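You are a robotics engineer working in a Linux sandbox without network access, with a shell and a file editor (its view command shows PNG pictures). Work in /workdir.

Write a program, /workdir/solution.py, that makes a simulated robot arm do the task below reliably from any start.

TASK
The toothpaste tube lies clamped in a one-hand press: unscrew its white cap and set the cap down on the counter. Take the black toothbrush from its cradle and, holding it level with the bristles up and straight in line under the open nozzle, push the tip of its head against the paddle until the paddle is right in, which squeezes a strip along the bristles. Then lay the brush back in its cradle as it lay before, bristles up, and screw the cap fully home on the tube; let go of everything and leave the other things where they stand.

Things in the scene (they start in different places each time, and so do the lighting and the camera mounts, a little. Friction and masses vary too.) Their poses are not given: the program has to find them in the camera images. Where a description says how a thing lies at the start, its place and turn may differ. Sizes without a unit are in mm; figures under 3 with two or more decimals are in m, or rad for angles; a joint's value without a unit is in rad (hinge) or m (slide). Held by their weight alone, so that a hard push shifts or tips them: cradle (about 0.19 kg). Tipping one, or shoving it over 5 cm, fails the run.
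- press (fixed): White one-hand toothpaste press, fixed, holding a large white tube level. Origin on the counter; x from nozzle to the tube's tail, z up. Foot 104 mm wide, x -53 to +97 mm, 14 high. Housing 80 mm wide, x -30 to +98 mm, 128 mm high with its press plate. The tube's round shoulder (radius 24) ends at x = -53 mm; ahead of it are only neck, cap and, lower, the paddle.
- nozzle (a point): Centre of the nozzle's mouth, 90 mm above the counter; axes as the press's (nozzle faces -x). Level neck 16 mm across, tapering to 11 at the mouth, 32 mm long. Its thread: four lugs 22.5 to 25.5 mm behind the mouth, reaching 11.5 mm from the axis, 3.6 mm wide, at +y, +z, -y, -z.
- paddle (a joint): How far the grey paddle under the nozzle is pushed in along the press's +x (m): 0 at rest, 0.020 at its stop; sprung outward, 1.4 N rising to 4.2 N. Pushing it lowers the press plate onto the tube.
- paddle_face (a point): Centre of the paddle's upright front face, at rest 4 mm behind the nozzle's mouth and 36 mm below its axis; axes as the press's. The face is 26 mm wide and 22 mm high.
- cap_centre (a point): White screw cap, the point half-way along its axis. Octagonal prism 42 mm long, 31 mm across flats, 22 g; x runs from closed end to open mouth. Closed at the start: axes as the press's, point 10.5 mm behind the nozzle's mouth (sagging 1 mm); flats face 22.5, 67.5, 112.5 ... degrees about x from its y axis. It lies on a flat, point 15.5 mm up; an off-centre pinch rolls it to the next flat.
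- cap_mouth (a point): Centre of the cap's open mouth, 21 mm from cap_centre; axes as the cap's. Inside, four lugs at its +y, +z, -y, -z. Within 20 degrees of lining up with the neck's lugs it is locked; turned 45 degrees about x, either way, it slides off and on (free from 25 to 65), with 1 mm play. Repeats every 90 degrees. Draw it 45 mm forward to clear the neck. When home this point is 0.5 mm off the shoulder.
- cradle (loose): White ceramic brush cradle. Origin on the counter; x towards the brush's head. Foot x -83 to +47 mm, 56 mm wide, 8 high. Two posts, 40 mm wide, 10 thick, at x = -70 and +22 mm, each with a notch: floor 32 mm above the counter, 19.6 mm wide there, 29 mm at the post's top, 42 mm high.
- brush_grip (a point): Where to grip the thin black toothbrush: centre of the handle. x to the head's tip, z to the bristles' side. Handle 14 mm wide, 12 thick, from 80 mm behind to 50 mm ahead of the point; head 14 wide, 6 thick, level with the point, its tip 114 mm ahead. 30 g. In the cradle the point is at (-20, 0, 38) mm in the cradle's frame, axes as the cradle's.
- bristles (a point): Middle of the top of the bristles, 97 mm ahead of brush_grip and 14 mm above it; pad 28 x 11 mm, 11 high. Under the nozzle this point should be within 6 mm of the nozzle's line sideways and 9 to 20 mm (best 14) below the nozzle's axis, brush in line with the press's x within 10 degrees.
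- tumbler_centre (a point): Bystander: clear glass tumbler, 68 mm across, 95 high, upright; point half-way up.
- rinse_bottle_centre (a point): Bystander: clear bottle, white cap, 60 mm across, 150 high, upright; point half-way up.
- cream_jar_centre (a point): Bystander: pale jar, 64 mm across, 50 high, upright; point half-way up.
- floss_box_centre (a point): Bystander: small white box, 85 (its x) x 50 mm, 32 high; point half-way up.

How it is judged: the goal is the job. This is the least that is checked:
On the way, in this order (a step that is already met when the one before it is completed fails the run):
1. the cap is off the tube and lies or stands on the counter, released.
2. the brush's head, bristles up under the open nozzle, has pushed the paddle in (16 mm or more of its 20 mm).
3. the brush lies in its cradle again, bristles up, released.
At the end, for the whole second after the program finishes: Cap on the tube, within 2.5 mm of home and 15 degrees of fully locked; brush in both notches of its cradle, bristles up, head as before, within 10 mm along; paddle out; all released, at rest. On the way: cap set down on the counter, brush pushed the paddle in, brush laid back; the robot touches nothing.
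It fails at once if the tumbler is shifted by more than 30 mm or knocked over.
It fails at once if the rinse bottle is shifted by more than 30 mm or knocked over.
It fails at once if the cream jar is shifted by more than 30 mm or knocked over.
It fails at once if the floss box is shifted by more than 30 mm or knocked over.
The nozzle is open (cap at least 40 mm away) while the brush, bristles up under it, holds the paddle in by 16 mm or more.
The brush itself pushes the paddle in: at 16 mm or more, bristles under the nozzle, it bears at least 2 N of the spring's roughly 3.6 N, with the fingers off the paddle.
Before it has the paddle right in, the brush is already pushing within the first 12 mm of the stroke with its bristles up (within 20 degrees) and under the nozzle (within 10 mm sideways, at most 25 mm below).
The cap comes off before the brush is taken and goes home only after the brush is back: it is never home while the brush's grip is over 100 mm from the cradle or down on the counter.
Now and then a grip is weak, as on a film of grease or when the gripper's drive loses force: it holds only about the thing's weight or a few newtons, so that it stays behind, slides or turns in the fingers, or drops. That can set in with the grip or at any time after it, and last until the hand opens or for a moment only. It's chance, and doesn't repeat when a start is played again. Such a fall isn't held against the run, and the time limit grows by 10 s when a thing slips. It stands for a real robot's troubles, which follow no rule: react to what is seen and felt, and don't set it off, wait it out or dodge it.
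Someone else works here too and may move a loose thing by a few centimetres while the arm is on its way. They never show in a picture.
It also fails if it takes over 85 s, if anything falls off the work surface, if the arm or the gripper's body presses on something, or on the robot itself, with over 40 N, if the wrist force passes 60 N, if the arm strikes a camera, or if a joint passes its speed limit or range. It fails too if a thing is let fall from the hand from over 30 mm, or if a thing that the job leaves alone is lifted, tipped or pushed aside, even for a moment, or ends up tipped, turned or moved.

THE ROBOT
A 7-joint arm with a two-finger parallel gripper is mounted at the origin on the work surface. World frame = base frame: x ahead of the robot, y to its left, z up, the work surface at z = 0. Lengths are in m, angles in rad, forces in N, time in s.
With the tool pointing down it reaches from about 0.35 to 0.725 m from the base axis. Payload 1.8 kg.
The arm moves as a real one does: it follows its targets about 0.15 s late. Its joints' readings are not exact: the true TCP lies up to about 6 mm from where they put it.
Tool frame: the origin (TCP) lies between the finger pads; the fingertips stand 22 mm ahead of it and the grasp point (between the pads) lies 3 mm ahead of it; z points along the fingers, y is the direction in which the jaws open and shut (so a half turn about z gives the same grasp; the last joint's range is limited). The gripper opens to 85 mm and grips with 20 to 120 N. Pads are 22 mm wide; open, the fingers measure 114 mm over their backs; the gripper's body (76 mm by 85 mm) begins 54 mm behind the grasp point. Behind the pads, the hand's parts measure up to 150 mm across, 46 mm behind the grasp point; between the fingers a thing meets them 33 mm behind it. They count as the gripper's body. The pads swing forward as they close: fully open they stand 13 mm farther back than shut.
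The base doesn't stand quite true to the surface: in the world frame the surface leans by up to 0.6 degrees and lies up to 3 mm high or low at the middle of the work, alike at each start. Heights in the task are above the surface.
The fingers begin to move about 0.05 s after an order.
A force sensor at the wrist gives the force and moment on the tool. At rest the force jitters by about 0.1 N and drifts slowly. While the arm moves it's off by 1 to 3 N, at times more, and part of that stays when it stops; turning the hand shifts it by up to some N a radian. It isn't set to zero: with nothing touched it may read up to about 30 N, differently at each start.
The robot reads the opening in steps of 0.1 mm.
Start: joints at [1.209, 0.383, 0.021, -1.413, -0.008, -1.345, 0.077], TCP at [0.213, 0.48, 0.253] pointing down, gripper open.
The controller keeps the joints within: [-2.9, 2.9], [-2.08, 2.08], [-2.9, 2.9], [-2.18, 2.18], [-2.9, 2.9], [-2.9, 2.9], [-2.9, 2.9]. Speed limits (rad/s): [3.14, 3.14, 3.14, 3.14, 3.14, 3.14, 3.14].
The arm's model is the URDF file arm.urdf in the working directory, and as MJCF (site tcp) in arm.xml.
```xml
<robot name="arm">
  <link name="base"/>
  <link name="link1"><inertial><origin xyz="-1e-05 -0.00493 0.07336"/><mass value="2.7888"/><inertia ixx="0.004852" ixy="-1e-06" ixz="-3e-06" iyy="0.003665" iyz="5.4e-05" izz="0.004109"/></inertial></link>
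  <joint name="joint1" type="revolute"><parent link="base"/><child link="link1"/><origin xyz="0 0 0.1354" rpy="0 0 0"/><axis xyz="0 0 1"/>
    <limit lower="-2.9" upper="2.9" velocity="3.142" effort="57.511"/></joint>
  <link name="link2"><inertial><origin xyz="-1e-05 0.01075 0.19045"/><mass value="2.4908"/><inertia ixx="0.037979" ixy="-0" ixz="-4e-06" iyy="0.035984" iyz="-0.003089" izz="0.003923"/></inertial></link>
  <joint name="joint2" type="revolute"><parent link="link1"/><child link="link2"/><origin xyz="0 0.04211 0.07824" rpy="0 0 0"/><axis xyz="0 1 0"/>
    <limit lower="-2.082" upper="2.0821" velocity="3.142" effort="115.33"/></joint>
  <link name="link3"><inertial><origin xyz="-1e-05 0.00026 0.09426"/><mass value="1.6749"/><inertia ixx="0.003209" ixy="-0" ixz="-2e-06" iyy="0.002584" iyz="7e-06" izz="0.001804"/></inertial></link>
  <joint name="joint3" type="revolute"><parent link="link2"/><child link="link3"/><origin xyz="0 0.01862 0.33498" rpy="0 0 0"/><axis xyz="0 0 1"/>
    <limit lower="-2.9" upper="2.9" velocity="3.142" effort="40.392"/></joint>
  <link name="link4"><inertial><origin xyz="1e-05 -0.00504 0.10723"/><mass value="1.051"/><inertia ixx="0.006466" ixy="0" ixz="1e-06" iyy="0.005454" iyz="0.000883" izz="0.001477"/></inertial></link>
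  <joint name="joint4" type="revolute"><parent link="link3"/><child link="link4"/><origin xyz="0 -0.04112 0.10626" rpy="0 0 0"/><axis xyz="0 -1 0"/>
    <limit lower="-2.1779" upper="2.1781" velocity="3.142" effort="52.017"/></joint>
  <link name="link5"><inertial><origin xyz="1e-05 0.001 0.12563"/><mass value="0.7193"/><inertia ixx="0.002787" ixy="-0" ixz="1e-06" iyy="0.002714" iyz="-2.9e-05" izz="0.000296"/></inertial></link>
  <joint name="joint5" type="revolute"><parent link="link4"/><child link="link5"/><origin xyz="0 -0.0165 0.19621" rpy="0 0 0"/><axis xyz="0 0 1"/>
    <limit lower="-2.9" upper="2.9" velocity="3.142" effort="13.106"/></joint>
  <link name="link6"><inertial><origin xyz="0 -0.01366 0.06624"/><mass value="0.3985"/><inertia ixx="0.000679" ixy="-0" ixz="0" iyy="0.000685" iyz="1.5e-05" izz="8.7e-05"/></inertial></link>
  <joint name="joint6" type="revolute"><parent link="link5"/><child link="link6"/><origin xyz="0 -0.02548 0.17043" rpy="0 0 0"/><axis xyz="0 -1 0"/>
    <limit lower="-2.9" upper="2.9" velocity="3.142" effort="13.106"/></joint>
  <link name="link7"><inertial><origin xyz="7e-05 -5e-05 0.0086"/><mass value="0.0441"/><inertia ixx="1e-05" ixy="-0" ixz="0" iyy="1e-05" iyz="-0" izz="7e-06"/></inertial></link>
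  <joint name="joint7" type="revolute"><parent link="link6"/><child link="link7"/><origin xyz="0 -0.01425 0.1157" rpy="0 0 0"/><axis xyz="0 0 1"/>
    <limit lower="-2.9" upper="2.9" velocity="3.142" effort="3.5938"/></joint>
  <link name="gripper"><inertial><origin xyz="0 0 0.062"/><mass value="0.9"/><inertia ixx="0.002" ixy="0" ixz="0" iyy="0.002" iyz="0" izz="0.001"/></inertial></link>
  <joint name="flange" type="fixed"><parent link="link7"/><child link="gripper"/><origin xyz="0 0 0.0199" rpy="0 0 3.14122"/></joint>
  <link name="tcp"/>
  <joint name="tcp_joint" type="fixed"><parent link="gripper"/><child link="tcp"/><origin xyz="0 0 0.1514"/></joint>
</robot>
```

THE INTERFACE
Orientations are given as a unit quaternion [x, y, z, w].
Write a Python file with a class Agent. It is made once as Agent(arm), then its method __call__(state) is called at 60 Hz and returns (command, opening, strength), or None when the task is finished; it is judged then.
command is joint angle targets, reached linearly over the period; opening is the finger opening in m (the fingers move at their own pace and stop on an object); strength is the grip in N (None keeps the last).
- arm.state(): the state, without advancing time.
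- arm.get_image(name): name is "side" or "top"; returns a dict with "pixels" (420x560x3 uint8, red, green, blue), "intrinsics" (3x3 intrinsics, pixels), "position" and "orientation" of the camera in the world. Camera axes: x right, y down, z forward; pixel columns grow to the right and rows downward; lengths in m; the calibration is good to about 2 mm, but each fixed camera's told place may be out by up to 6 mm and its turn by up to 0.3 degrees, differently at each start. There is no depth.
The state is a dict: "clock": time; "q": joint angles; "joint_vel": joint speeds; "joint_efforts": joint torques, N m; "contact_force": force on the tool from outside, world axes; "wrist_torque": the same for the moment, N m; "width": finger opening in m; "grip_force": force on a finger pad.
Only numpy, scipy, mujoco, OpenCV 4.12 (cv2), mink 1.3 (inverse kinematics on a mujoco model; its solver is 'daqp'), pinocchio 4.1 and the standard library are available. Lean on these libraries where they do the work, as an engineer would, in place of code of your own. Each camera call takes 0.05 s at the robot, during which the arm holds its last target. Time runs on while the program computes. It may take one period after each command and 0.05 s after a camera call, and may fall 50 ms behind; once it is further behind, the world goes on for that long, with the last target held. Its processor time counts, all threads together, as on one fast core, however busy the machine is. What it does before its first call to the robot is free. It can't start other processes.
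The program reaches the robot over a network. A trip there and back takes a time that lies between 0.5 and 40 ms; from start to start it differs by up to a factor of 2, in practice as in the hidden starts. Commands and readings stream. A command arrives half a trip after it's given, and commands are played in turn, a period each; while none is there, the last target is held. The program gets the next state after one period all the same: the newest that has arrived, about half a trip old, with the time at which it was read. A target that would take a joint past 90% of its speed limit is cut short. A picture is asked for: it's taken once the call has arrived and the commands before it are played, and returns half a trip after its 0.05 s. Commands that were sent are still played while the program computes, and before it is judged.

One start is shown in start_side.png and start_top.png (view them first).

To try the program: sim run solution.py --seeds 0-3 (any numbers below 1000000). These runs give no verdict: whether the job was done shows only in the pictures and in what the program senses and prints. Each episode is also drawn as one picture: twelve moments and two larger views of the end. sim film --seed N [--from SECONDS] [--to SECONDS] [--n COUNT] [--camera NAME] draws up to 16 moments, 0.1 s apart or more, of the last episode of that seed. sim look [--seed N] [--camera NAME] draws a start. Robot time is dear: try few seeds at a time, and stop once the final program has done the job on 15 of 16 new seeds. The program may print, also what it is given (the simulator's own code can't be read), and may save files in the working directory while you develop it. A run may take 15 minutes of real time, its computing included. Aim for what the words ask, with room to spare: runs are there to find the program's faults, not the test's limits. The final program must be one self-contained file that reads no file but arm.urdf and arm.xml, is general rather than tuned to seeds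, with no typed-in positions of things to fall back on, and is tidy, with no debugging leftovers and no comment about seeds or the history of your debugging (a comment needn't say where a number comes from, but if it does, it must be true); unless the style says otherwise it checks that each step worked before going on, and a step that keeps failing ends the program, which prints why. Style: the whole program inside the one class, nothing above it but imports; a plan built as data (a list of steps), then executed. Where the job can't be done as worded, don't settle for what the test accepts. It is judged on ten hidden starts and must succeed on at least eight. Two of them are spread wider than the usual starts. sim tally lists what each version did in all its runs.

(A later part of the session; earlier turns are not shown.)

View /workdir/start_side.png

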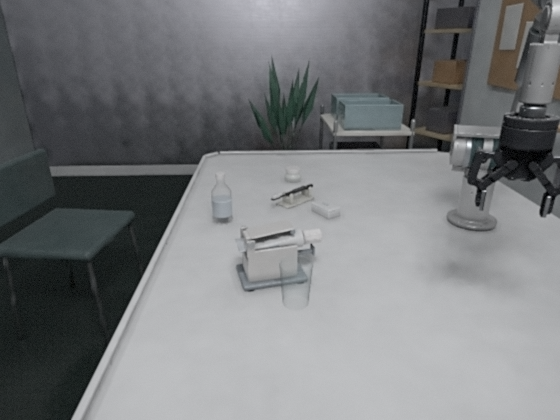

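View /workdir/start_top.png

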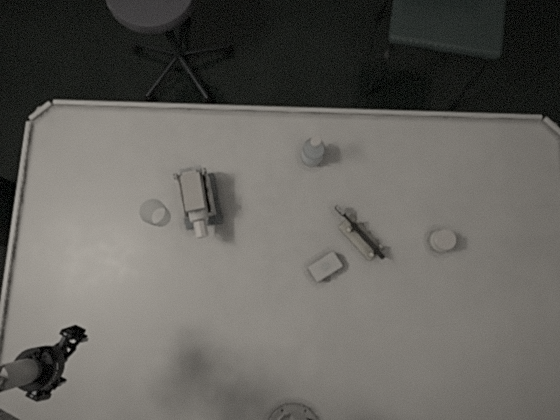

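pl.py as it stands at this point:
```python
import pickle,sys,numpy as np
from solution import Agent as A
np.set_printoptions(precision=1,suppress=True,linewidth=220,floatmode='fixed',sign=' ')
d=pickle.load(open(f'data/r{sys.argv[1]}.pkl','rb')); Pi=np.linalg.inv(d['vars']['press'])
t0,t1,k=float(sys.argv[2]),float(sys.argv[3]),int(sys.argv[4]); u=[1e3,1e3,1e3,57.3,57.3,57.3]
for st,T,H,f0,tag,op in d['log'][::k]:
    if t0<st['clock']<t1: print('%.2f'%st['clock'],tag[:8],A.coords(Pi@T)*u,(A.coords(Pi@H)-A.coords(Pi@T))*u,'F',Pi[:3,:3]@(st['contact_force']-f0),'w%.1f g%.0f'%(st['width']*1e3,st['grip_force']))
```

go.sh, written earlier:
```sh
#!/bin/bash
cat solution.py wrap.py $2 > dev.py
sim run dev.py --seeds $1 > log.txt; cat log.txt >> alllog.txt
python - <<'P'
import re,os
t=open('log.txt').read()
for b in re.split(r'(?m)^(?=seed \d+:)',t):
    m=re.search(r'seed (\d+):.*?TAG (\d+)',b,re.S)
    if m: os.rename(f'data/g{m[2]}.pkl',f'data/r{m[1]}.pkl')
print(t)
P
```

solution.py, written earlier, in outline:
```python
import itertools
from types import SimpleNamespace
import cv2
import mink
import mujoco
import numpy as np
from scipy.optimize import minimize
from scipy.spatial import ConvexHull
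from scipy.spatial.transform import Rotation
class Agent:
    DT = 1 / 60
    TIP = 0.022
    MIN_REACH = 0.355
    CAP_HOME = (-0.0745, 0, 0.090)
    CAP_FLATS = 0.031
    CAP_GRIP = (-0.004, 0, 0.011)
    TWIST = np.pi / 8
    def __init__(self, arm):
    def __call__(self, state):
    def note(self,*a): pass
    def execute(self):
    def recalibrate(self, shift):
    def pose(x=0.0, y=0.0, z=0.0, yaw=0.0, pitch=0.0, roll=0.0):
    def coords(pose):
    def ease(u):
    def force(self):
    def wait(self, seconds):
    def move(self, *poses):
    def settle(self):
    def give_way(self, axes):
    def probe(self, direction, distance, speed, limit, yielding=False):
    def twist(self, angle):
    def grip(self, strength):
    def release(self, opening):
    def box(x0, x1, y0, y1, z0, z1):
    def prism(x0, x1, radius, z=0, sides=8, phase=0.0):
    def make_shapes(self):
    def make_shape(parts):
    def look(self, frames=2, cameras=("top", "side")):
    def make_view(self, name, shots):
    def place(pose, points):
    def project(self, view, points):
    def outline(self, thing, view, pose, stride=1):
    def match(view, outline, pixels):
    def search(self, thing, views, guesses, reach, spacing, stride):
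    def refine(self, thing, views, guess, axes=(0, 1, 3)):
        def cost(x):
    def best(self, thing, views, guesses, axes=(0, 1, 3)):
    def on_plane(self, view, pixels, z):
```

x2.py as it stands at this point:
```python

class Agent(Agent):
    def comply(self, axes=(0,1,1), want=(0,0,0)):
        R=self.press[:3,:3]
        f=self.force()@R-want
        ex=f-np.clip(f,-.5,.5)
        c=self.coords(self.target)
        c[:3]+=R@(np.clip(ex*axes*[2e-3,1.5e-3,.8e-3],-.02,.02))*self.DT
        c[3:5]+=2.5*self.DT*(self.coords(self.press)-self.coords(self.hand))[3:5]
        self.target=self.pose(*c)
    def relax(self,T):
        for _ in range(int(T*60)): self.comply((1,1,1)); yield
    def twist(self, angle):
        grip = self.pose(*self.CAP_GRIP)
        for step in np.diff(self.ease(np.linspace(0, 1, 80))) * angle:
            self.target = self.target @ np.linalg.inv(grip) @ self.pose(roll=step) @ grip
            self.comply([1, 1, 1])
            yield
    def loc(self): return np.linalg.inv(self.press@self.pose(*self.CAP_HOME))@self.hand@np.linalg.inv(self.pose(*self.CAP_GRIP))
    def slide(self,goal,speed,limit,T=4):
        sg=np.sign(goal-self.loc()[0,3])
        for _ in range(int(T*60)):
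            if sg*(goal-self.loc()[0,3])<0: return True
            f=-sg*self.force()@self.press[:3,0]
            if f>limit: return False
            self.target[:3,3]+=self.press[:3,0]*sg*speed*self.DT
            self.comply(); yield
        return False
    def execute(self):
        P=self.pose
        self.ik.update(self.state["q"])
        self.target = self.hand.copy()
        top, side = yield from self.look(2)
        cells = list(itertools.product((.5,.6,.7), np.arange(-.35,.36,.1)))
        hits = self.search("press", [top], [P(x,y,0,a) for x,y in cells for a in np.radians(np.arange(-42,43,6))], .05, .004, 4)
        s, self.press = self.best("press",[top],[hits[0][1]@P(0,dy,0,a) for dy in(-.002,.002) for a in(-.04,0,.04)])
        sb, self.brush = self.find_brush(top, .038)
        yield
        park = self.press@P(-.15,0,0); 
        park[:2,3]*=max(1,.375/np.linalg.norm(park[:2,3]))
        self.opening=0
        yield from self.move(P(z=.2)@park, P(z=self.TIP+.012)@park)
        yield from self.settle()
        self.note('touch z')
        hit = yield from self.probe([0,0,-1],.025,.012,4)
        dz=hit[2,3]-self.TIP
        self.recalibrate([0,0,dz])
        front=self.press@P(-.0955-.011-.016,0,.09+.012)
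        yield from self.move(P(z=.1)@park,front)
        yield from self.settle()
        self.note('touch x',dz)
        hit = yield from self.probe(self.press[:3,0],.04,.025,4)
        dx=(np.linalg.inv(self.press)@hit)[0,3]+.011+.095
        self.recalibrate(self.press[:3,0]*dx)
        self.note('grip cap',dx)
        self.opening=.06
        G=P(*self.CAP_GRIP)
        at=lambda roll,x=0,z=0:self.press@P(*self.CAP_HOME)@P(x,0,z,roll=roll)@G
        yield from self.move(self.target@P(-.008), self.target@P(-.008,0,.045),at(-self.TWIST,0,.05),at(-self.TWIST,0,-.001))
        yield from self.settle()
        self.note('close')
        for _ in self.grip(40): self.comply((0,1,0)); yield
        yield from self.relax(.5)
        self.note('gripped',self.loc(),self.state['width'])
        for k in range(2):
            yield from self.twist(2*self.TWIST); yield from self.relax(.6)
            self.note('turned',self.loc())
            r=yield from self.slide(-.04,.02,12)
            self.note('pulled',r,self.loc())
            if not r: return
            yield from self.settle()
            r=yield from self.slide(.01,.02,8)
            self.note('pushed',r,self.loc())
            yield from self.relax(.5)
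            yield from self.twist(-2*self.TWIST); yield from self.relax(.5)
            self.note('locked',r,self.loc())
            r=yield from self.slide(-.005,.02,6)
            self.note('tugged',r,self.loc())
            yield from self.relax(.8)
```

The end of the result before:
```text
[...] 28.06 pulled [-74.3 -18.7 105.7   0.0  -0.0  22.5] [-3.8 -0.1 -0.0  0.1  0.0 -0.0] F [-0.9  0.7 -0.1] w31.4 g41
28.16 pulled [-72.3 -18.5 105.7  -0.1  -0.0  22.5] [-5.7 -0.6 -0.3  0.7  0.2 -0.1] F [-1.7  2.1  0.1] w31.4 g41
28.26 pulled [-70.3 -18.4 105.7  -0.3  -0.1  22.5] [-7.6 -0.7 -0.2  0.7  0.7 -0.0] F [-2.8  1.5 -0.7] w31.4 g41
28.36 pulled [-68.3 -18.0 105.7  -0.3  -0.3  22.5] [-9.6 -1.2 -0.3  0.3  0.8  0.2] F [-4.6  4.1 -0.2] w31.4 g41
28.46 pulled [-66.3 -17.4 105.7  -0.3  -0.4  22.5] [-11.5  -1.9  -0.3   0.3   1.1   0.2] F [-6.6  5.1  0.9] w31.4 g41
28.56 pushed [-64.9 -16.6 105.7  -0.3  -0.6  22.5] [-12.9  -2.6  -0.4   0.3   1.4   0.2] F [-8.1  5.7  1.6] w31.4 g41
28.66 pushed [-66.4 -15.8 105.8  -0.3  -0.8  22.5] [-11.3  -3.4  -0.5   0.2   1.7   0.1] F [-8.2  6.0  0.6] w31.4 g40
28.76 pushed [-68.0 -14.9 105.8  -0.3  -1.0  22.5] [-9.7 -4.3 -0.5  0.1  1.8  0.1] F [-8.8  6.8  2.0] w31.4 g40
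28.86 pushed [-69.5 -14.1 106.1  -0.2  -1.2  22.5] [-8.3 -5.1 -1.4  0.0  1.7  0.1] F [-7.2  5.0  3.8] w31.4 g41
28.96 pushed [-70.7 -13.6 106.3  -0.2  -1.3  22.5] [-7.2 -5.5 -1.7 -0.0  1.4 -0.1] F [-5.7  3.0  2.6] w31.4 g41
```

```bash
cd /workdir; cat > id2.py <<'E'
import pickle,sys,numpy as np,mink,mujoco,cv2
from solution import Agent as A
E=[];TA=[];TM=[]
for s in(0,1):
  a=A(None); L=pickle.load(open(f'data/r{s}.pkl','rb'))['log']; a.ik.update(L[0][0]['q']); qc=[];tf=[];G=[]
  for st,T,H,f0,*_ in L:
    a.tool_task.set_target(mink.SE3.from_matrix(T*[1,-1,-1,1]))
    for _ in range(2): a.ik.integrate_inplace(mink.solve_ik(a.ik,[a.tool_task,a.elbow_task],1.,'daqp',1e-4,limits=a.limits),1.)
    qc.append(a.ik.q.copy()); a.sensed.qpos[:]=st['q']; mujoco.mj_forward(a.model,a.sensed); J=np.zeros((3,7)); mujoco.mj_jacSite(a.model,a.sensed,J,None,0); tf.append(-J.T@(st['contact_force']-f0))
  qc=np.array(qc);q=np.array([l[0]['q'] for l in L]);t=np.array([l[0]['clock'] for l in L])
  m=(t>10)&(np.abs(qc-np.roll(qc,20,0)).max(1)<.04)
  E.append((np.roll(qc,10,0)-q)[m]);TA.append(np.array(tf)[m])
E=np.vstack(E);TA=np.vstack(TA)
for j in range(7): print(j+1,(TA[:,j]@TA[:,j])/(TA[:,j]@E[:,j]),np.corrcoef(E[:,j],TA[:,j])[0,1],E[:,j].std())
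E
python id2.py
```

```text
1 553.4785374011706 0.6306356472281803 0.0030288939187211638
2 4350.895740699534 0.15272436578406165 0.0025701837424825205
3 316.4216353842319 0.7983385837936758 0.004000540108555252
4 2888.0511313105317 0.21017911346965776 0.0027751830920037896
5 58.5014664807961 0.821559473192056 0.009465006699019547
6 221.22278764599045 0.8947928421472092 0.005690681260813915
7 2.344327683801412e-12 0.014052370567592381 0.0033210684702594247
```

```bash
cd /workdir; python - <<'E'
t=open('x2.py').read()
a=t.index('    def comply'); b=t.index('    def relax')
t=t[:a]+'''    def compliance(self):
        mujoco.mj_comPos(self.model,self.sensed); J=np.zeros((6,7)); mujoco.mj_jacSite(self.model,self.sensed,J[:3],J[3:],0)
        J=np.kron(np.eye(2),self.press[:3,:3].T)@J
        return J/np.array([700,1200,300,480,55,220,30])@J[:3].T
    def comply(self, axes=(0,1,1), speed=0, push=0):
        R=self.press[:3,:3]; C=self.compliance()
        f=self.force()@R
        ex=(f-np.clip(f,-.5,.5))*axes
        v=3*C@ex
        if speed:
            load=-f[0]*np.sign(speed)
            free=np.clip((2.5-load)/1.5,0,1)
            v[0]+=speed*free
            v+=(1-free)*3*C[:,0]*np.sign(speed)*(push-load)
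        c=self.coords(self.target)
        c[:3]+=R@v[:3]*self.DT
        c[3:5]+=self.DT*(v[[5,4]]+2*(self.coords(self.press)-self.coords(self.hand))[3:5])
        self.target=self.pose(*c)
'''+t[b:]
a=t.index('    def slide'); b=t.index('    def execute')
t=t[:a]+'''    def slide(self,goal,speed,push,stall=.8):
        sg=np.sign(goal-self.loc()[0,3]); xs=[]; n=int(stall*60); loaded=0
        for _ in range(360):
            xs.append(sg*self.loc()[0,3])
            if xs[-1]>sg*goal: return True
            loaded=loaded+1 if -sg*self.force()@self.press[:3,0]>.5*push else 0
            if loaded>n and xs[-1]-xs[-n]<.0007: return False
            self.comply(speed=sg*speed,push=push); yield
        return False
'''+t[b:]
t=t.replace("self.press[:3,0],.04,.025,4)","self.press[:3,0],.04,.02,2.5)")
t=t.replace("        self.opening=.06\n","""        yield from self.move(self.target@P(-.012))
        yield from self.move(self.target@P(z=.05))
        self.opening=.08
        sh=self.press@P(-.056,0,.101)
        yield from self.move(P(z=.05)@sh,sh); yield from self.settle()
        self.note('shoulder')
        for _ in self.grip(20): self.comply((0,1,0)); yield
        for _ in range(20): self.comply((0,1,0)); yield
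        dy=(np.linalg.inv(self.press)@self.hand)[1,3]
        self.note('dy',dy,self.state['width'],self.force())
        self.recalibrate(self.press[:3,1]*dy)
        self.opening=.06
""")
t=t.replace("self.move(self.target@P(-.008), self.target@P(-.008,0,.045),at(-self.TWIST,0,.05),at(-self.TWIST,0,-.001))","self.move(self.press@P(-.056,0,.101))\n        yield from self.move(at(0),at(-self.TWIST,0,-.001))")
t=t.replace("self.slide(-.04,.02,12)","self.slide(-.04,.025,6)").replace("self.slide(.01,.02,8)","self.slide(.01,.02,4)").replace("self.slide(-.005,.02,6)","self.slide(-.006,.02,5,.3)").replace("for k in range(2)","for k in range(1)")
open('x3.py','w').write(t)
E
./go.sh 0-3 x3.py; python pl.py 0 8 26 9
```

```text
seed 0: ran (25.88 s, 1.2 s of it while the program computed)
  peaks (forces smoothed over 0.04 s; joint_speed as a share of its limit): {'wrist_N': 13.04, 'joint_speed': 0.49}
  printed:
    3.9 touch z
    6.0 touch x 0.0029
    7.0 grip cap -0.0023
    9.2 shoulder
    10.7 dy -0.0071 0.0471 [-3.83, 1.64, 11.1]
    12.7 close
    14.3 gripped [0.0, -0.1, -1.0, -0.0, -0.0, -22.5] 0.0311
    16.2 turned [-0.0, 1.1, -0.5, -0.5, 0.1, 22.3]
    17.9 pulled True [-40.1, 2.6, -0.6, 0.2, -0.0, 22.6]
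    21.2 pushed False [-4.3, 0.8, -0.8, 0.1, 0.3, 22.5]
    23.5 locked False [-12.1, 1.1, 0.0, 0.1, -0.0, -22.2]
    23.8 tugged False [-12.1, 1.1, 0.0, 0.2, -0.0, -22.4]
    TAG 35706913
seed 1: ran (27.82 s, 1.19 s of it while the program computed)
  peaks (forces smoothed over 0.04 s; joint_speed as a share of its limit): {'wrist_N': 9.36, 'joint_speed': 0.81}
  printed:
    4.4 touch z
    6.7 touch x 0.0004
    7.9 grip cap -0.0013
    10.2 shoulder
    11.9 dy -0.0155 0.0349 [4.92, 1.77, -1.84]
    13.7 close
    15.3 gripped [0.7, 1.0, -1.6, 0.0, -0.0, -22.6] 0.0312
    17.2 turned [-0.1, 3.5, -3.0, -0.4, -0.2, 22.6]
    19.0 pulled True [-40.3, 2.7, -1.8, 0.1, 0.0, 22.5]
    22.7 pushed False [1.7, 3.3, -2.6, -0.1, 0.0, 22.2]
    25.0 locked False [-3.2, 1.3, -1.8, 0.8, 0.4, -21.9]
    25.7 tugged False [-3.3, 1.7, -2.0, -0.3, -0.2, -22.7]
    TAG 33871325
seed 2: ran (26.05 s, 1.11 s of it while the program computed)
  peaks (forces smoothed over 0.04 s; joint_speed as a share of its limit): {'wrist_N': 11.02, 'joint_speed': 0.38}
  printed:
    3.8 touch z
    5.9 touch x 0.0036
    6.9 grip cap -0.0029
    9.1 shoulder
    10.6 dy -0.0073 0.0472 [-3.55, 1.5, 9.15]
    12.7 close
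    14.3 gripped [0.0, 0.2, -0.8, 0.0, 0.0, -22.5] 0.0302
    16.2 turned [-1.4, 0.8, -0.1, -0.6, 0.2, 22.3]
    17.8 pulled True [-40.3, 0.9, -2.0, 0.0, 0.0, 22.5]
    21.3 pushed False [0.2, 0.9, -1.8, -0.0, 0.3, 22.9]
    23.6 locked False [-7.8, 0.5, -1.6, 0.2, -0.1, -22.4]
    23.9 tugged False [-7.9, 0.5, -1.6, 0.2, -0.1, -22.5]
    TAG 34999241
seed 3: ran (26.87 s, 1.16 s of it while the program computed)
  peaks (forces smoothed over 0.04 s; joint_speed as a share of its limit): {'wrist_N': 9.3, 'joint_speed': 0.72}
  printed:
    4.3 touch z
    6.6 touch x 0.0007
    7.4 grip cap -0.0043
    9.8 shoulder
    11.3 dy -0.0010 0.0466 [1.42, -0.51, 3.39]
    12.9 close
    14.5 gripped [0.0, -0.1, -0.7, 0.0, 0.0, -22.5] 0.0312
    16.4 turned [0.4, 0.3, -0.8, -0.4, -0.2, 22.4]
    18.2 pulled True [-40.3, 0.7, -0.3, -0.1, 0.0, 22.5]
    21.8 pushed False [0.5, -0.4, -0.8, -0.1, 0.4, 22.5]
    24.1 locked False [-3.6, -0.4, 0.6, 0.7, 0.3, -21.9]
    24.8 tugged False [-3.8, -0.2, 0.2, 0.1, -0.5, -22.7]
    TAG 36407118
seed 0 drawn, picture: /workdir/pics/film_36_0.png
seed 1 drawn, picture: /workdir/pics/film_36_1.png
seed 2 drawn, picture: /workdir/pics/film_36_2.png
seed 3 drawn, picture: /workdir/pics/film_36_3.png
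4 run

8.04 grip cap [-107.5    7.1  151.8    0.0    0.0    0.0] [-11.0   0.1  -0.8   0.0   0.1  -0.0] F [-0.9 -0.1 -1.2] w14.5 g0
8.19 grip cap [-80.6   7.1 151.4   0.0   0.0   0.0] [-28.3   1.6   3.0   0.1  -0.0   0.2] F [-2.1  0.7  0.0] w37.0 g0
8.34 grip cap [-59.3   7.1 146.4   0.0   0.0   0.0] [-25.0   1.3   7.5   0.1  -0.1   0.1] F [-0.9 -1.2  1.2] w59.3 g0
8.49 grip cap [-56.0   7.1 124.9   0.0   0.0   0.0] [-4.4 -0.7 23.3 -0.2 -0.4  0.2] F [-0.8  0.3  1.6] w79.4 g0
8.64 grip cap [-56.0   7.1 104.6   0.0   0.0   0.0] [ 1.7  0.4 24.9 -0.2 -0.3  0.3] F [-0.2 -1.8 -0.4] w80.0 g0
8.79 grip cap [-56.0   7.1 101.0   0.0   0.0   0.0] [-0.8  3.4  7.9  0.0 -0.0  0.3] F [-0.3  1.3 -1.2] w80.0 g0
8.94 grip cap [-56.0   7.1 101.0   0.0   0.0   0.0] [-0.0  0.7  1.6 -0.0  0.0  0.1] F [-1.6 -0.6 -0.9] w80.0 g0
9.09 grip cap [-56.0   7.1 101.0   0.0   0.0   0.0] [ 0.5 -0.1  0.7 -0.0 -0.1 -0.0] F [-0.9 -0.9 -0.2] w80.0 g0
9.24 shoulder [-56.0   7.1 101.0  -0.0   0.0   0.0] [-0.1  0.4  0.4  0.0 -0.0  0.0] F [-0.0 -0.0 -0.3] w80.0 g0
9.39 shoulder [-56.0   7.1 101.0  -0.0   0.0   0.0] [-0.6  1.0  0.2  0.1  0.0  0.0] F [-0.2  0.0  0.2] w73.2 g0
9.54 shoulder [-56.0   7.1 101.0  -0.0   0.0   0.0] [-0.2  0.4  0.1  0.0  0.0  0.0] F [ 0.1  0.1 -0.3] w65.7 g0
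9.69 shoulder [-55.9   6.8 101.0  -0.0  -0.0   0.0] [-0.3 -1.6  0.2  0.0  0.1 -0.3] F [-0.3 -1.3  1.1] w58.2 g1
9.84 shoulder [-55.5   5.8 101.0   0.0  -0.1   0.0] [ 1.6 -4.4 -0.4 -0.4  0.1 -0.4] F [-0.5 -1.7  1.3] w50.7 g1
9.99 shoulder [-54.2   2.9 101.0   0.1  -0.2   0.0] [ 0.4 -2.6 -0.0 -0.3  0.2 -0.6] F [-4.8 -3.9  9.6] w47.1 g21
10.14 shoulder [-53.0   0.2 101.1   0.1  -0.3   0.0] [-0.8 -0.0 -0.1 -0.3  0.3 -0.4] F [-5.0 -2.5 11.3] w47.1 g22
10.29 shoulder [-52.2  -1.6 101.1   0.1  -0.4   0.0] [-1.6  1.8 -0.1 -0.2  0.2 -0.3] F [-4.0 -2.5 11.0] w47.1 g22
10.44 shoulder [-51.8  -2.5 101.1   0.1  -0.3  -0.0] [-2.0  2.6 -0.1 -0.2  0.2 -0.1] F [-4.2 -0.4 11.0] w47.1 g21
10.59 shoulder [-51.8  -2.5 101.1   0.1  -0.3   0.0] [-2.0  2.5 -0.1 -0.1  0.2 -0.0] F [-4.1  0.3 11.0] w47.1 g21
10.74 dy [-52.5  -2.1 101.1   0.1  -0.2   0.0] [-1.3  2.1 -0.2 -0.1  0.1  0.0] F [-2.2 -0.6  4.4] w47.7 g12
10.89 dy [-55.9  -0.1 101.0   0.0  -0.0   0.0] [ 3.7 -0.7 -1.7  0.4 -0.3  0.0] F [ 1.5 -1.0 -0.4] w60.0 g0
11.04 dy [-58.1   0.0 101.0   0.0   0.0   0.0] [ 3.1 -0.5 -2.3 -0.1  0.1  0.1] F [ 0.3  0.4  0.0] w60.0 g0
11.19 dy [-71.2   0.0 101.0   0.0   0.0  -0.0] [13.1 -1.1 -1.8 -0.1  0.1  0.0] F [-1.0  0.3 -0.9] w60.0 g0
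11.34 dy [-78.5   0.3 100.9  -0.0   0.0  -1.7] [10.0 -2.7 -0.3 -0.2  0.1  1.6] F [-0.0 -0.6 -0.5] w60.0 g0
11.49 dy [-78.5   1.5 100.4   0.0   0.0  -7.8] [-0.1 -0.2  1.1 -0.0  0.0  6.1] F [-0.8  0.7 -1.9] w60.0 g0
11.64 dy [-78.5   3.0  99.7   0.0   0.0 -15.8] [-1.6 -2.1  1.9 -0.2  0.1  8.7] F [ 0.4 -0.6  1.4] w60.0 g0
11.79 dy [-78.5   4.0  99.3   0.0   0.0 -21.3] [-2.7 -0.2  0.9 -0.1  0.3  6.9] F [-0.4 -0.7 -0.3] w60.0 g0
11.94 dy [-78.5   4.2  99.2   0.0   0.0 -22.5] [-6.5  4.8 -0.7  0.1  0.5  2.9] F [ 0.3  0.7 -1.3] w60.0 g0
12.09 dy [-78.5   4.2  99.2   0.0   0.0 -22.5] [-4.0  3.3  0.2  0.1  0.2  0.8] F [ 0.1  0.4 -0.8] w60.0 g0
12.24 dy [-78.5   4.2  99.2   0.0   0.0 -22.5] [-1.9  1.8  0.5  0.1  0.1  0.3] F [-0.0  0.2 -0.6] w60.0 g0
12.39 dy [-78.5   4.2  99.2   0.0   0.0 -22.5] [-1.7  2.0  0.0  0.1  0.1  0.2] F [-0.6  0.4 -0.6] w60.0 g0
12.54 dy [-78.5   4.2  99.2   0.0   0.0 -22.5] [-0.8  1.0 -0.0  0.1  0.0  0.1] F [ 0.0  0.3 -0.3] w60.0 g0
12.69 dy [-78.5   4.2  99.2   0.0   0.0 -22.5] [-0.5  0.6 -0.2  0.0  0.0  0.1] F [-0.1  0.0 -0.6] w60.0 g0
12.84 close [-78.5   4.2  99.2   0.0  -0.0 -22.5] [-0.0  0.1 -0.0 -0.0 -0.0  0.0] F [ 0.0  0.3  0.2] w57.4 g0
12.99 close [-78.5   4.2  99.2   0.0  -0.0 -22.5] [ 0.0  0.0 -0.0 -0.0 -0.0  0.0] F [ 0.2  0.1  0.2] w49.9 g0
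13.14 close [-78.5   4.2  99.2   0.0   0.0 -22.5] [-0.0 -0.1 -0.0 -0.0  0.0 -0.0] F [ 0.2  0.1  0.2] w42.4 g0
13.29 close [-78.5   4.2  99.2   0.0  -0.0 -22.5] [-0.0 -0.1 -0.0 -0.0  0.0 -0.0] F [ 0.1  0.1  0.0] w34.9 g0
13.44 close [-78.5   4.3  99.1   0.0  -0.0 -22.5] [-0.0 -0.0  0.0 -0.0  0.0  0.0] F [-0.4  0.7  1.2] w30.6 g20
13.59 close [-78.5   4.3  99.1   0.0  -0.0 -22.5] [-0.1 -0.1  0.0 -0.0  0.0  0.0] F [-0.3  0.3  0.6] w30.6 g20
13.74 close [-78.5   4.3  99.1   0.0  -0.0 -22.5] [-0.0 -0.1 -0.0  0.0  0.0  0.0] F [-0.1  0.0 -0.0] w31.1 g1
13.89 close [-78.5   4.3  99.1   0.0  -0.0 -22.5] [-0.0 -0.1 -0.0  0.0  0.0  0.0] F [-0.1  0.1 -0.2] w31.1 g1
14.04 close [-78.5   4.3  99.1   0.0  -0.0 -22.5] [ 0.0 -0.1 -0.0  0.0  0.0 -0.0] F [-0.2  0.2 -0.1] w31.1 g1
14.19 close [-78.5   4.3  99.1  -0.0  -0.0 -22.5] [ 0.0 -0.1  0.0  0.0  0.0 -0.0] F [-0.2  0.1 -0.1] w31.1 g1
14.34 gripped [-78.5   4.3  99.2  -0.0  -0.0 -22.5] [ 0.1 -0.1  0.0 -0.0  0.0 -0.0] F [-0.3  0.1 -0.1] w31.1 g1
14.49 gripped [-78.5   4.1  99.2  -0.0  -0.0 -21.3] [ 0.3  0.2 -0.1  0.0 -0.0 -1.2] F [-0.4  0.1  0.2] w31.1 g1
14.64 gripped [-78.4   3.1  99.6  -0.0   0.0 -17.1] [ 1.1  1.1 -2.1  0.1 -0.1 -4.3] F [ 0.1 -1.0 -0.1] w31.1 g1
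14.79 gripped [-78.3   1.6  99.9  -0.0   0.0  -9.8] [ 0.8  2.0 -2.3  0.1 -0.0 -7.6] F [ 0.1 -0.2  0.6] w31.1 g1
14.94 gripped [-78.4  -0.2 100.0  -0.1   0.0  -0.5] [ 1.0  2.5 -1.9  0.3  0.0 -9.9] F [-0.6 -0.5 -0.0] w31.1 g1
15.09 gripped [-78.6  -1.8  99.9  -0.2   0.0   8.8] [  1.6   1.7  -1.2   0.4   0.0 -10.4] F [-1.2  1.1  0.4] w31.1 g1
15.24 gripped [-79.0  -2.5  99.6  -0.2   0.0  16.4] [ 1.8  0.5 -0.7  0.5 -0.0 -8.9] F [ 0.4  2.0 -0.2] w31.1 g1
15.39 gripped [-79.2  -2.7  99.4  -0.3   0.1  21.0] [ 1.7 -0.6 -0.6  0.5 -0.1 -5.9] F [ 0.8  0.8  1.1] w31.1 g1
15.54 gripped [-79.5  -1.8  99.6  -0.4   0.1  22.4] [ 1.7 -2.3 -0.9  0.5 -0.2 -2.7] F [-0.0  1.2  0.8] w31.1 g1
15.69 gripped [-79.5  -1.1  99.9  -0.4   0.1  22.5] [ 0.9 -3.3 -1.3  0.5 -0.1 -1.0] F [ 0.5  1.0  0.5] w31.1 g1
15.84 gripped [-79.6  -0.6 100.0  -0.4   0.1  22.5] [ 1.1 -3.8 -1.4  0.5 -0.3 -0.8] F [ 0.2  0.8  0.3] w31.1 g1
15.99 gripped [-79.7  -0.6 100.1  -0.4   0.2  22.5] [ 0.8 -2.6 -0.8  0.3 -0.2 -0.5] F [-0.1  0.1  0.4] w31.1 g1
16.14 gripped [-79.7  -0.6 100.1  -0.4   0.2  22.5] [ 1.0 -2.4 -0.5 -0.0 -0.1 -0.3] F [ 0.1  0.1  0.3] w31.1 g1
16.29 turned [-81.7  -0.6 100.1  -0.2   0.1  22.5] [ 3.2 -2.4 -0.3 -0.3 -0.0 -0.2] F [ 0.0 -0.2  0.3] w31.1 g1
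16.44 turned [-85.5  -0.6 100.1  -0.1   0.1  22.5] [ 5.8 -2.8  0.0 -0.5  0.0 -0.0] F [-0.2 -0.5  0.2] w31.1 g1
16.59 turned [-89.2  -0.6 100.1   0.1   0.1  22.5] [ 5.7 -2.6  0.0 -0.4 -0.0 -0.1] F [-0.2 -0.4 -0.0] w31.1 g1
16.74 turned [-92.9  -0.7 100.0   0.1   0.1  22.5] [ 5.4 -2.4 -0.2 -0.2 -0.1 -0.2] F [ 0.3 -1.0  0.7] w30.0 g46
16.89 turned [-96.4  -1.3  99.9   0.1   0.1  22.5] [ 5.2 -1.8  0.0 -0.2 -0.1 -0.2] F [ 1.4 -1.4  0.5] w30.0 g46
17.04 turned [-99.8  -2.2  99.7   0.1   0.0  22.5] [ 4.7 -0.8  0.2 -0.2 -0.0 -0.1] F [ 0.8 -1.8  1.1] w30.0 g46
17.19 turned [-103.2   -2.8   99.7    0.1    0.0   22.5] [ 4.2 -0.2  0.1 -0.1 -0.0 -0.1] F [ 0.8 -1.5  0.4] w30.0 g46
17.34 turned [-106.7   -3.6   99.5    0.1   -0.0   22.5] [ 3.4  1.4  0.1  0.1  0.0  0.0] F [ 0.8 -1.5 -0.5] w30.0 g46
17.49 turned [-110.2   -4.2   99.4    0.0   -0.1   22.5] [ 3.1  2.0  0.2  0.1  0.1  0.1] F [ 0.7 -1.0 -0.4] w30.0 g46
17.64 turned [-114.0   -4.1   99.4   -0.0   -0.1   22.5] [ 2.2  3.5  0.4  0.2  0.2  0.3] F [ 0.4  1.1 -0.3] w30.0 g46
17.79 turned [-117.8   -4.1   99.4   -0.1   -0.1   22.5] [ 0.7  5.2  0.3  0.5  0.2  0.3] F [-0.2  0.2  0.7] w30.0 g46
17.94 pulled [-120.8   -3.9   99.5   -0.2   -0.1   22.5] [ 1.9  2.0  0.1  0.3  0.0  0.1] F [ 0.0  0.5  0.7] w30.0 g46
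18.09 pulled [-120.8   -3.9   99.5   -0.2   -0.1   22.5] [-0.2  1.0  0.1  0.1  0.0  0.0] F [ 0.0  0.0  0.7] w30.0 g46
18.24 pulled [-120.8   -3.9   99.5   -0.2   -0.1   22.5] [-0.3  0.5  0.0  0.1  0.0  0.0] F [ 0.0 -0.3  0.0] w30.0 g46
18.39 pulled [-118.1   -3.9   99.5   -0.1   -0.1   22.5] [-2.9  0.4  0.0  0.0 -0.0  0.0] F [ 0.1  0.3  0.4] w30.0 g46
18.54 pulled [-115.1   -3.9   99.5   -0.1   -0.1   22.5] [-5.5 -0.1  0.4  0.0  0.0 -0.0] F [-0.7  0.0  0.7] w30.0 g46
18.69 pulled [-112.1   -3.8   99.5   -0.1   -0.0   22.5] [-4.4  0.1  0.9  0.0 -0.1  0.0] F [-0.4  0.5 -0.0] w30.0 g46
18.84 pulled [-109.2   -3.6   99.6   -0.1    0.0   22.5] [-3.6 -0.4  0.4 -0.0 -0.1  0.0] F [-0.7  0.8 -0.1] w30.0 g46
18.99 pulled [-106.2   -3.5   99.6   -0.0    0.0   22.5] [-3.4 -0.3  0.1 -0.0 -0.0 -0.0] F [ 0.1 -0.1 -0.1] w30.0 g46
19.14 pulled [-103.2   -3.5   99.6   -0.0    0.0   22.5] [-3.3 -0.2 -0.0 -0.0 -0.0 -0.0] F [-0.2 -0.0  0.3] w30.0 g46
19.29 pulled [-100.2   -3.5   99.6   -0.0    0.0   22.5] [-3.2 -0.1 -0.0 -0.0  0.0 -0.0] F [-0.5  0.2 -0.0] w30.0 g46
19.44 pulled [-97.2  -3.5  99.6   0.0   0.0  22.5] [-3.2 -0.1 -0.0 -0.0  0.0 -0.0] F [-0.4  0.5 -0.1] w30.0 g46
19.59 pulled [-94.2  -3.5  99.6   0.0   0.0  22.5] [-3.2 -0.1 -0.0 -0.0 -0.0 -0.0] F [-0.1  0.9  0.0] w30.0 g46
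19.74 pulled [-91.3  -3.3  99.6   0.0   0.0  22.5] [-3.1 -0.3 -0.1 -0.0 -0.0 -0.0] F [-0.5  0.2  0.4] w30.0 g46
19.89 pulled [-88.3  -3.3  99.6   0.0   0.0  22.5] [-3.2 -0.1 -0.0 -0.0  0.0 -0.0] F [-0.6 -0.1  0.1] w30.0 g46
20.04 pulled [-85.3  -3.3  99.6   0.0   0.0  22.5] [-3.2 -0.1 -0.0 -0.0  0.0 -0.0] F [-0.4  0.1  0.2] w30.0 g46
20.19 pulled [-82.3  -3.3  99.6   0.0   0.0  22.5] [-3.2 -0.1 -0.0 -0.0 -0.0 -0.0] F [-0.2  0.3  0.6] w30.0 g46
20.34 pulled [-79.3  -3.3  99.7   0.0  -0.0  22.5] [-3.7 -0.1 -0.1 -0.0  0.1 -0.0] F [-1.5 -0.5  1.0] w30.0 g46
20.49 pulled [-78.9  -3.9 100.1  -0.0  -0.1  22.5] [-3.9  0.5 -0.8  0.1  0.6 -0.0] F [-6.8 -2.9  4.8] w30.0 g47
20.64 pulled [-79.3  -4.3 100.5  -0.0  -0.2  22.5] [-3.5  0.9 -1.1  0.1  0.6  0.0] F [-6.9 -2.8  4.6] w30.0 g46
20.79 pulled [-79.8  -4.6 100.7  -0.0  -0.3  22.5] [-3.0  1.2 -1.3  0.1  0.7  0.0] F [-7.0 -2.8  4.5] w30.0 g46
20.94 pulled [-80.2  -5.0 101.0  -0.0  -0.3  22.5] [-2.6  1.6 -1.6  0.1  0.7  0.0] F [-7.1 -2.8  4.6] w30.0 g47
21.09 pulled [-80.9  -5.3 101.2  -0.0  -0.4  22.5] [-1.9  1.9 -1.9  0.1  0.8  0.0] F [-7.3 -2.8  4.5] w30.0 g47
21.24 pushed [-82.6  -4.9 101.1   0.0  -0.2  22.5] [-0.2  1.5 -1.7  0.0  0.5  0.1] F [-5.9 -1.8  3.1] w30.0 g46
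21.39 pushed [-84.6  -3.8 100.9   0.1  -0.1  22.5] [ 1.8  0.4 -1.5 -0.1  0.3  0.1] F [-4.2 -0.7  2.0] w30.0 g46
21.54 pushed [-85.9  -3.0 100.7   0.2   0.1  22.5] [ 2.9 -0.7 -1.1 -0.2 -0.1  0.1] F [-1.9  0.8 -0.1] w30.0 g46
21.69 pushed [-86.2  -2.6 100.6   0.1   0.1  22.5] [ 2.9 -1.6 -0.2  0.0 -0.3 -0.1] F [-0.2  0.4  0.2] w30.0 g46
21.84 pushed [-86.2  -2.3 100.8   0.1   0.2  21.3] [ 2.1 -1.4 -0.1 -0.0 -0.3  1.1] F [ 0.8  0.8  0.2] w30.0 g46
21.99 pushed [-86.3  -1.1 101.2   0.1   0.2  17.1] [ 0.2 -4.0 -1.0  0.1  0.0  4.2] F [ 0.0  1.2 -0.4] w30.0 g46
22.14 pushed [-86.7   0.7 101.2   0.0   0.2   9.8] [ 0.0 -4.3  0.3  0.4 -0.2  7.5] F [ 1.4  1.8 -3.9] w30.0 g45
22.29 pushed [-87.0   2.5 100.9  -0.0   0.1   0.5] [-1.4 -3.9  1.0 -0.4  0.5 10.1] F [-0.3  0.1 -0.9] w30.0 g46
22.44 pushed [-87.0   4.2 100.8   0.1  -0.1  -8.8] [-2.1 -3.5  0.9 -0.6  0.8 10.7] F [-0.6 -0.8 -0.0] w30.0 g46
22.59 pushed [-86.3   4.2 100.6   0.3  -0.4 -16.4] [-2.8 -2.3  0.7 -0.8  1.0  9.3] F [-1.0 -3.3  2.4] w30.0 g46
22.74 pushed [-85.6   3.9 100.7   0.3  -0.6 -21.0] [-4.7  0.2 -0.0 -0.6  1.0  6.3] F [-1.0 -1.5  2.9] w30.0 g46
22.89 pushed [-85.2   3.6 100.9   0.4  -0.7 -22.4] [-5.4  1.4 -0.4 -0.6  0.9  3.0] F [-0.1 -0.4  1.1] w30.0 g46
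23.04 pushed [-85.4   3.2 101.0   0.4  -0.7 -22.5] [-5.2  2.1 -0.6 -0.5  0.8  1.1] F [-2.0 -2.0  1.4] w30.0 g46
23.19 pushed [-86.5   3.1 100.8   0.3  -0.6 -22.5] [-4.1  2.2 -0.6 -0.3  0.5  0.6] F [-4.6 -1.6  2.7] w30.0 g46
23.34 pushed [-88.9   4.1 100.4   0.3  -0.2 -22.5] [-1.7  1.2 -0.3 -0.2  0.2  0.4] F [-4.8 -0.8  3.1] w30.0 g46
23.49 locked [-90.3   4.7 100.3   0.2  -0.0 -22.5] [-0.3  0.6 -0.1 -0.0  0.0  0.2] F [-3.9 -0.3  2.4] w30.0 g46
23.64 locked [-88.6   3.8 101.3   0.2  -0.3 -22.5] [-2.0  1.4 -1.1 -0.0  0.3  0.1] F [-3.3 -0.5  1.8] w30.0 g46
23.79 tugged [-87.9   3.5 101.8   0.2  -0.4 -22.5] [-2.7  1.9 -1.6  0.0  0.4  0.1] F [-3.8 -0.4  1.5] w30.0 g46
23.94 tugged [-90.1   4.6 101.2   0.1  -0.1 -22.5] [-0.5  0.7 -1.0  0.1  0.0  0.1] F [-3.7 -0.2  1.5] w30.0 g46
24.09 tugged [-92.3   5.7 100.3  -0.0   0.2 -22.5] [ 1.6 -0.4  0.0  0.1 -0.3  0.1] F [-2.7 -0.4 -1.0] w30.0 g46
24.24 tugged [-93.7   6.5  99.8  -0.1   0.4 -22.5] [ 3.1 -0.9  0.8  0.1 -0.4  0.1] F [-1.9 -0.5 -0.2] w30.0 g46
24.39 tugged [-94.6   6.9  99.4  -0.1   0.6 -22.5] [ 4.0 -1.4  1.1  0.0 -0.5  0.1] F [-1.2 -0.2  0.2] w30.0 g46
24.54 tugged [-94.6   7.0  99.4  -0.1   0.6 -22.5] [ 3.6 -1.5  1.0  0.1 -0.5 -0.1] F [ 0.2 -0.4  0.3] w30.0 g46
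```

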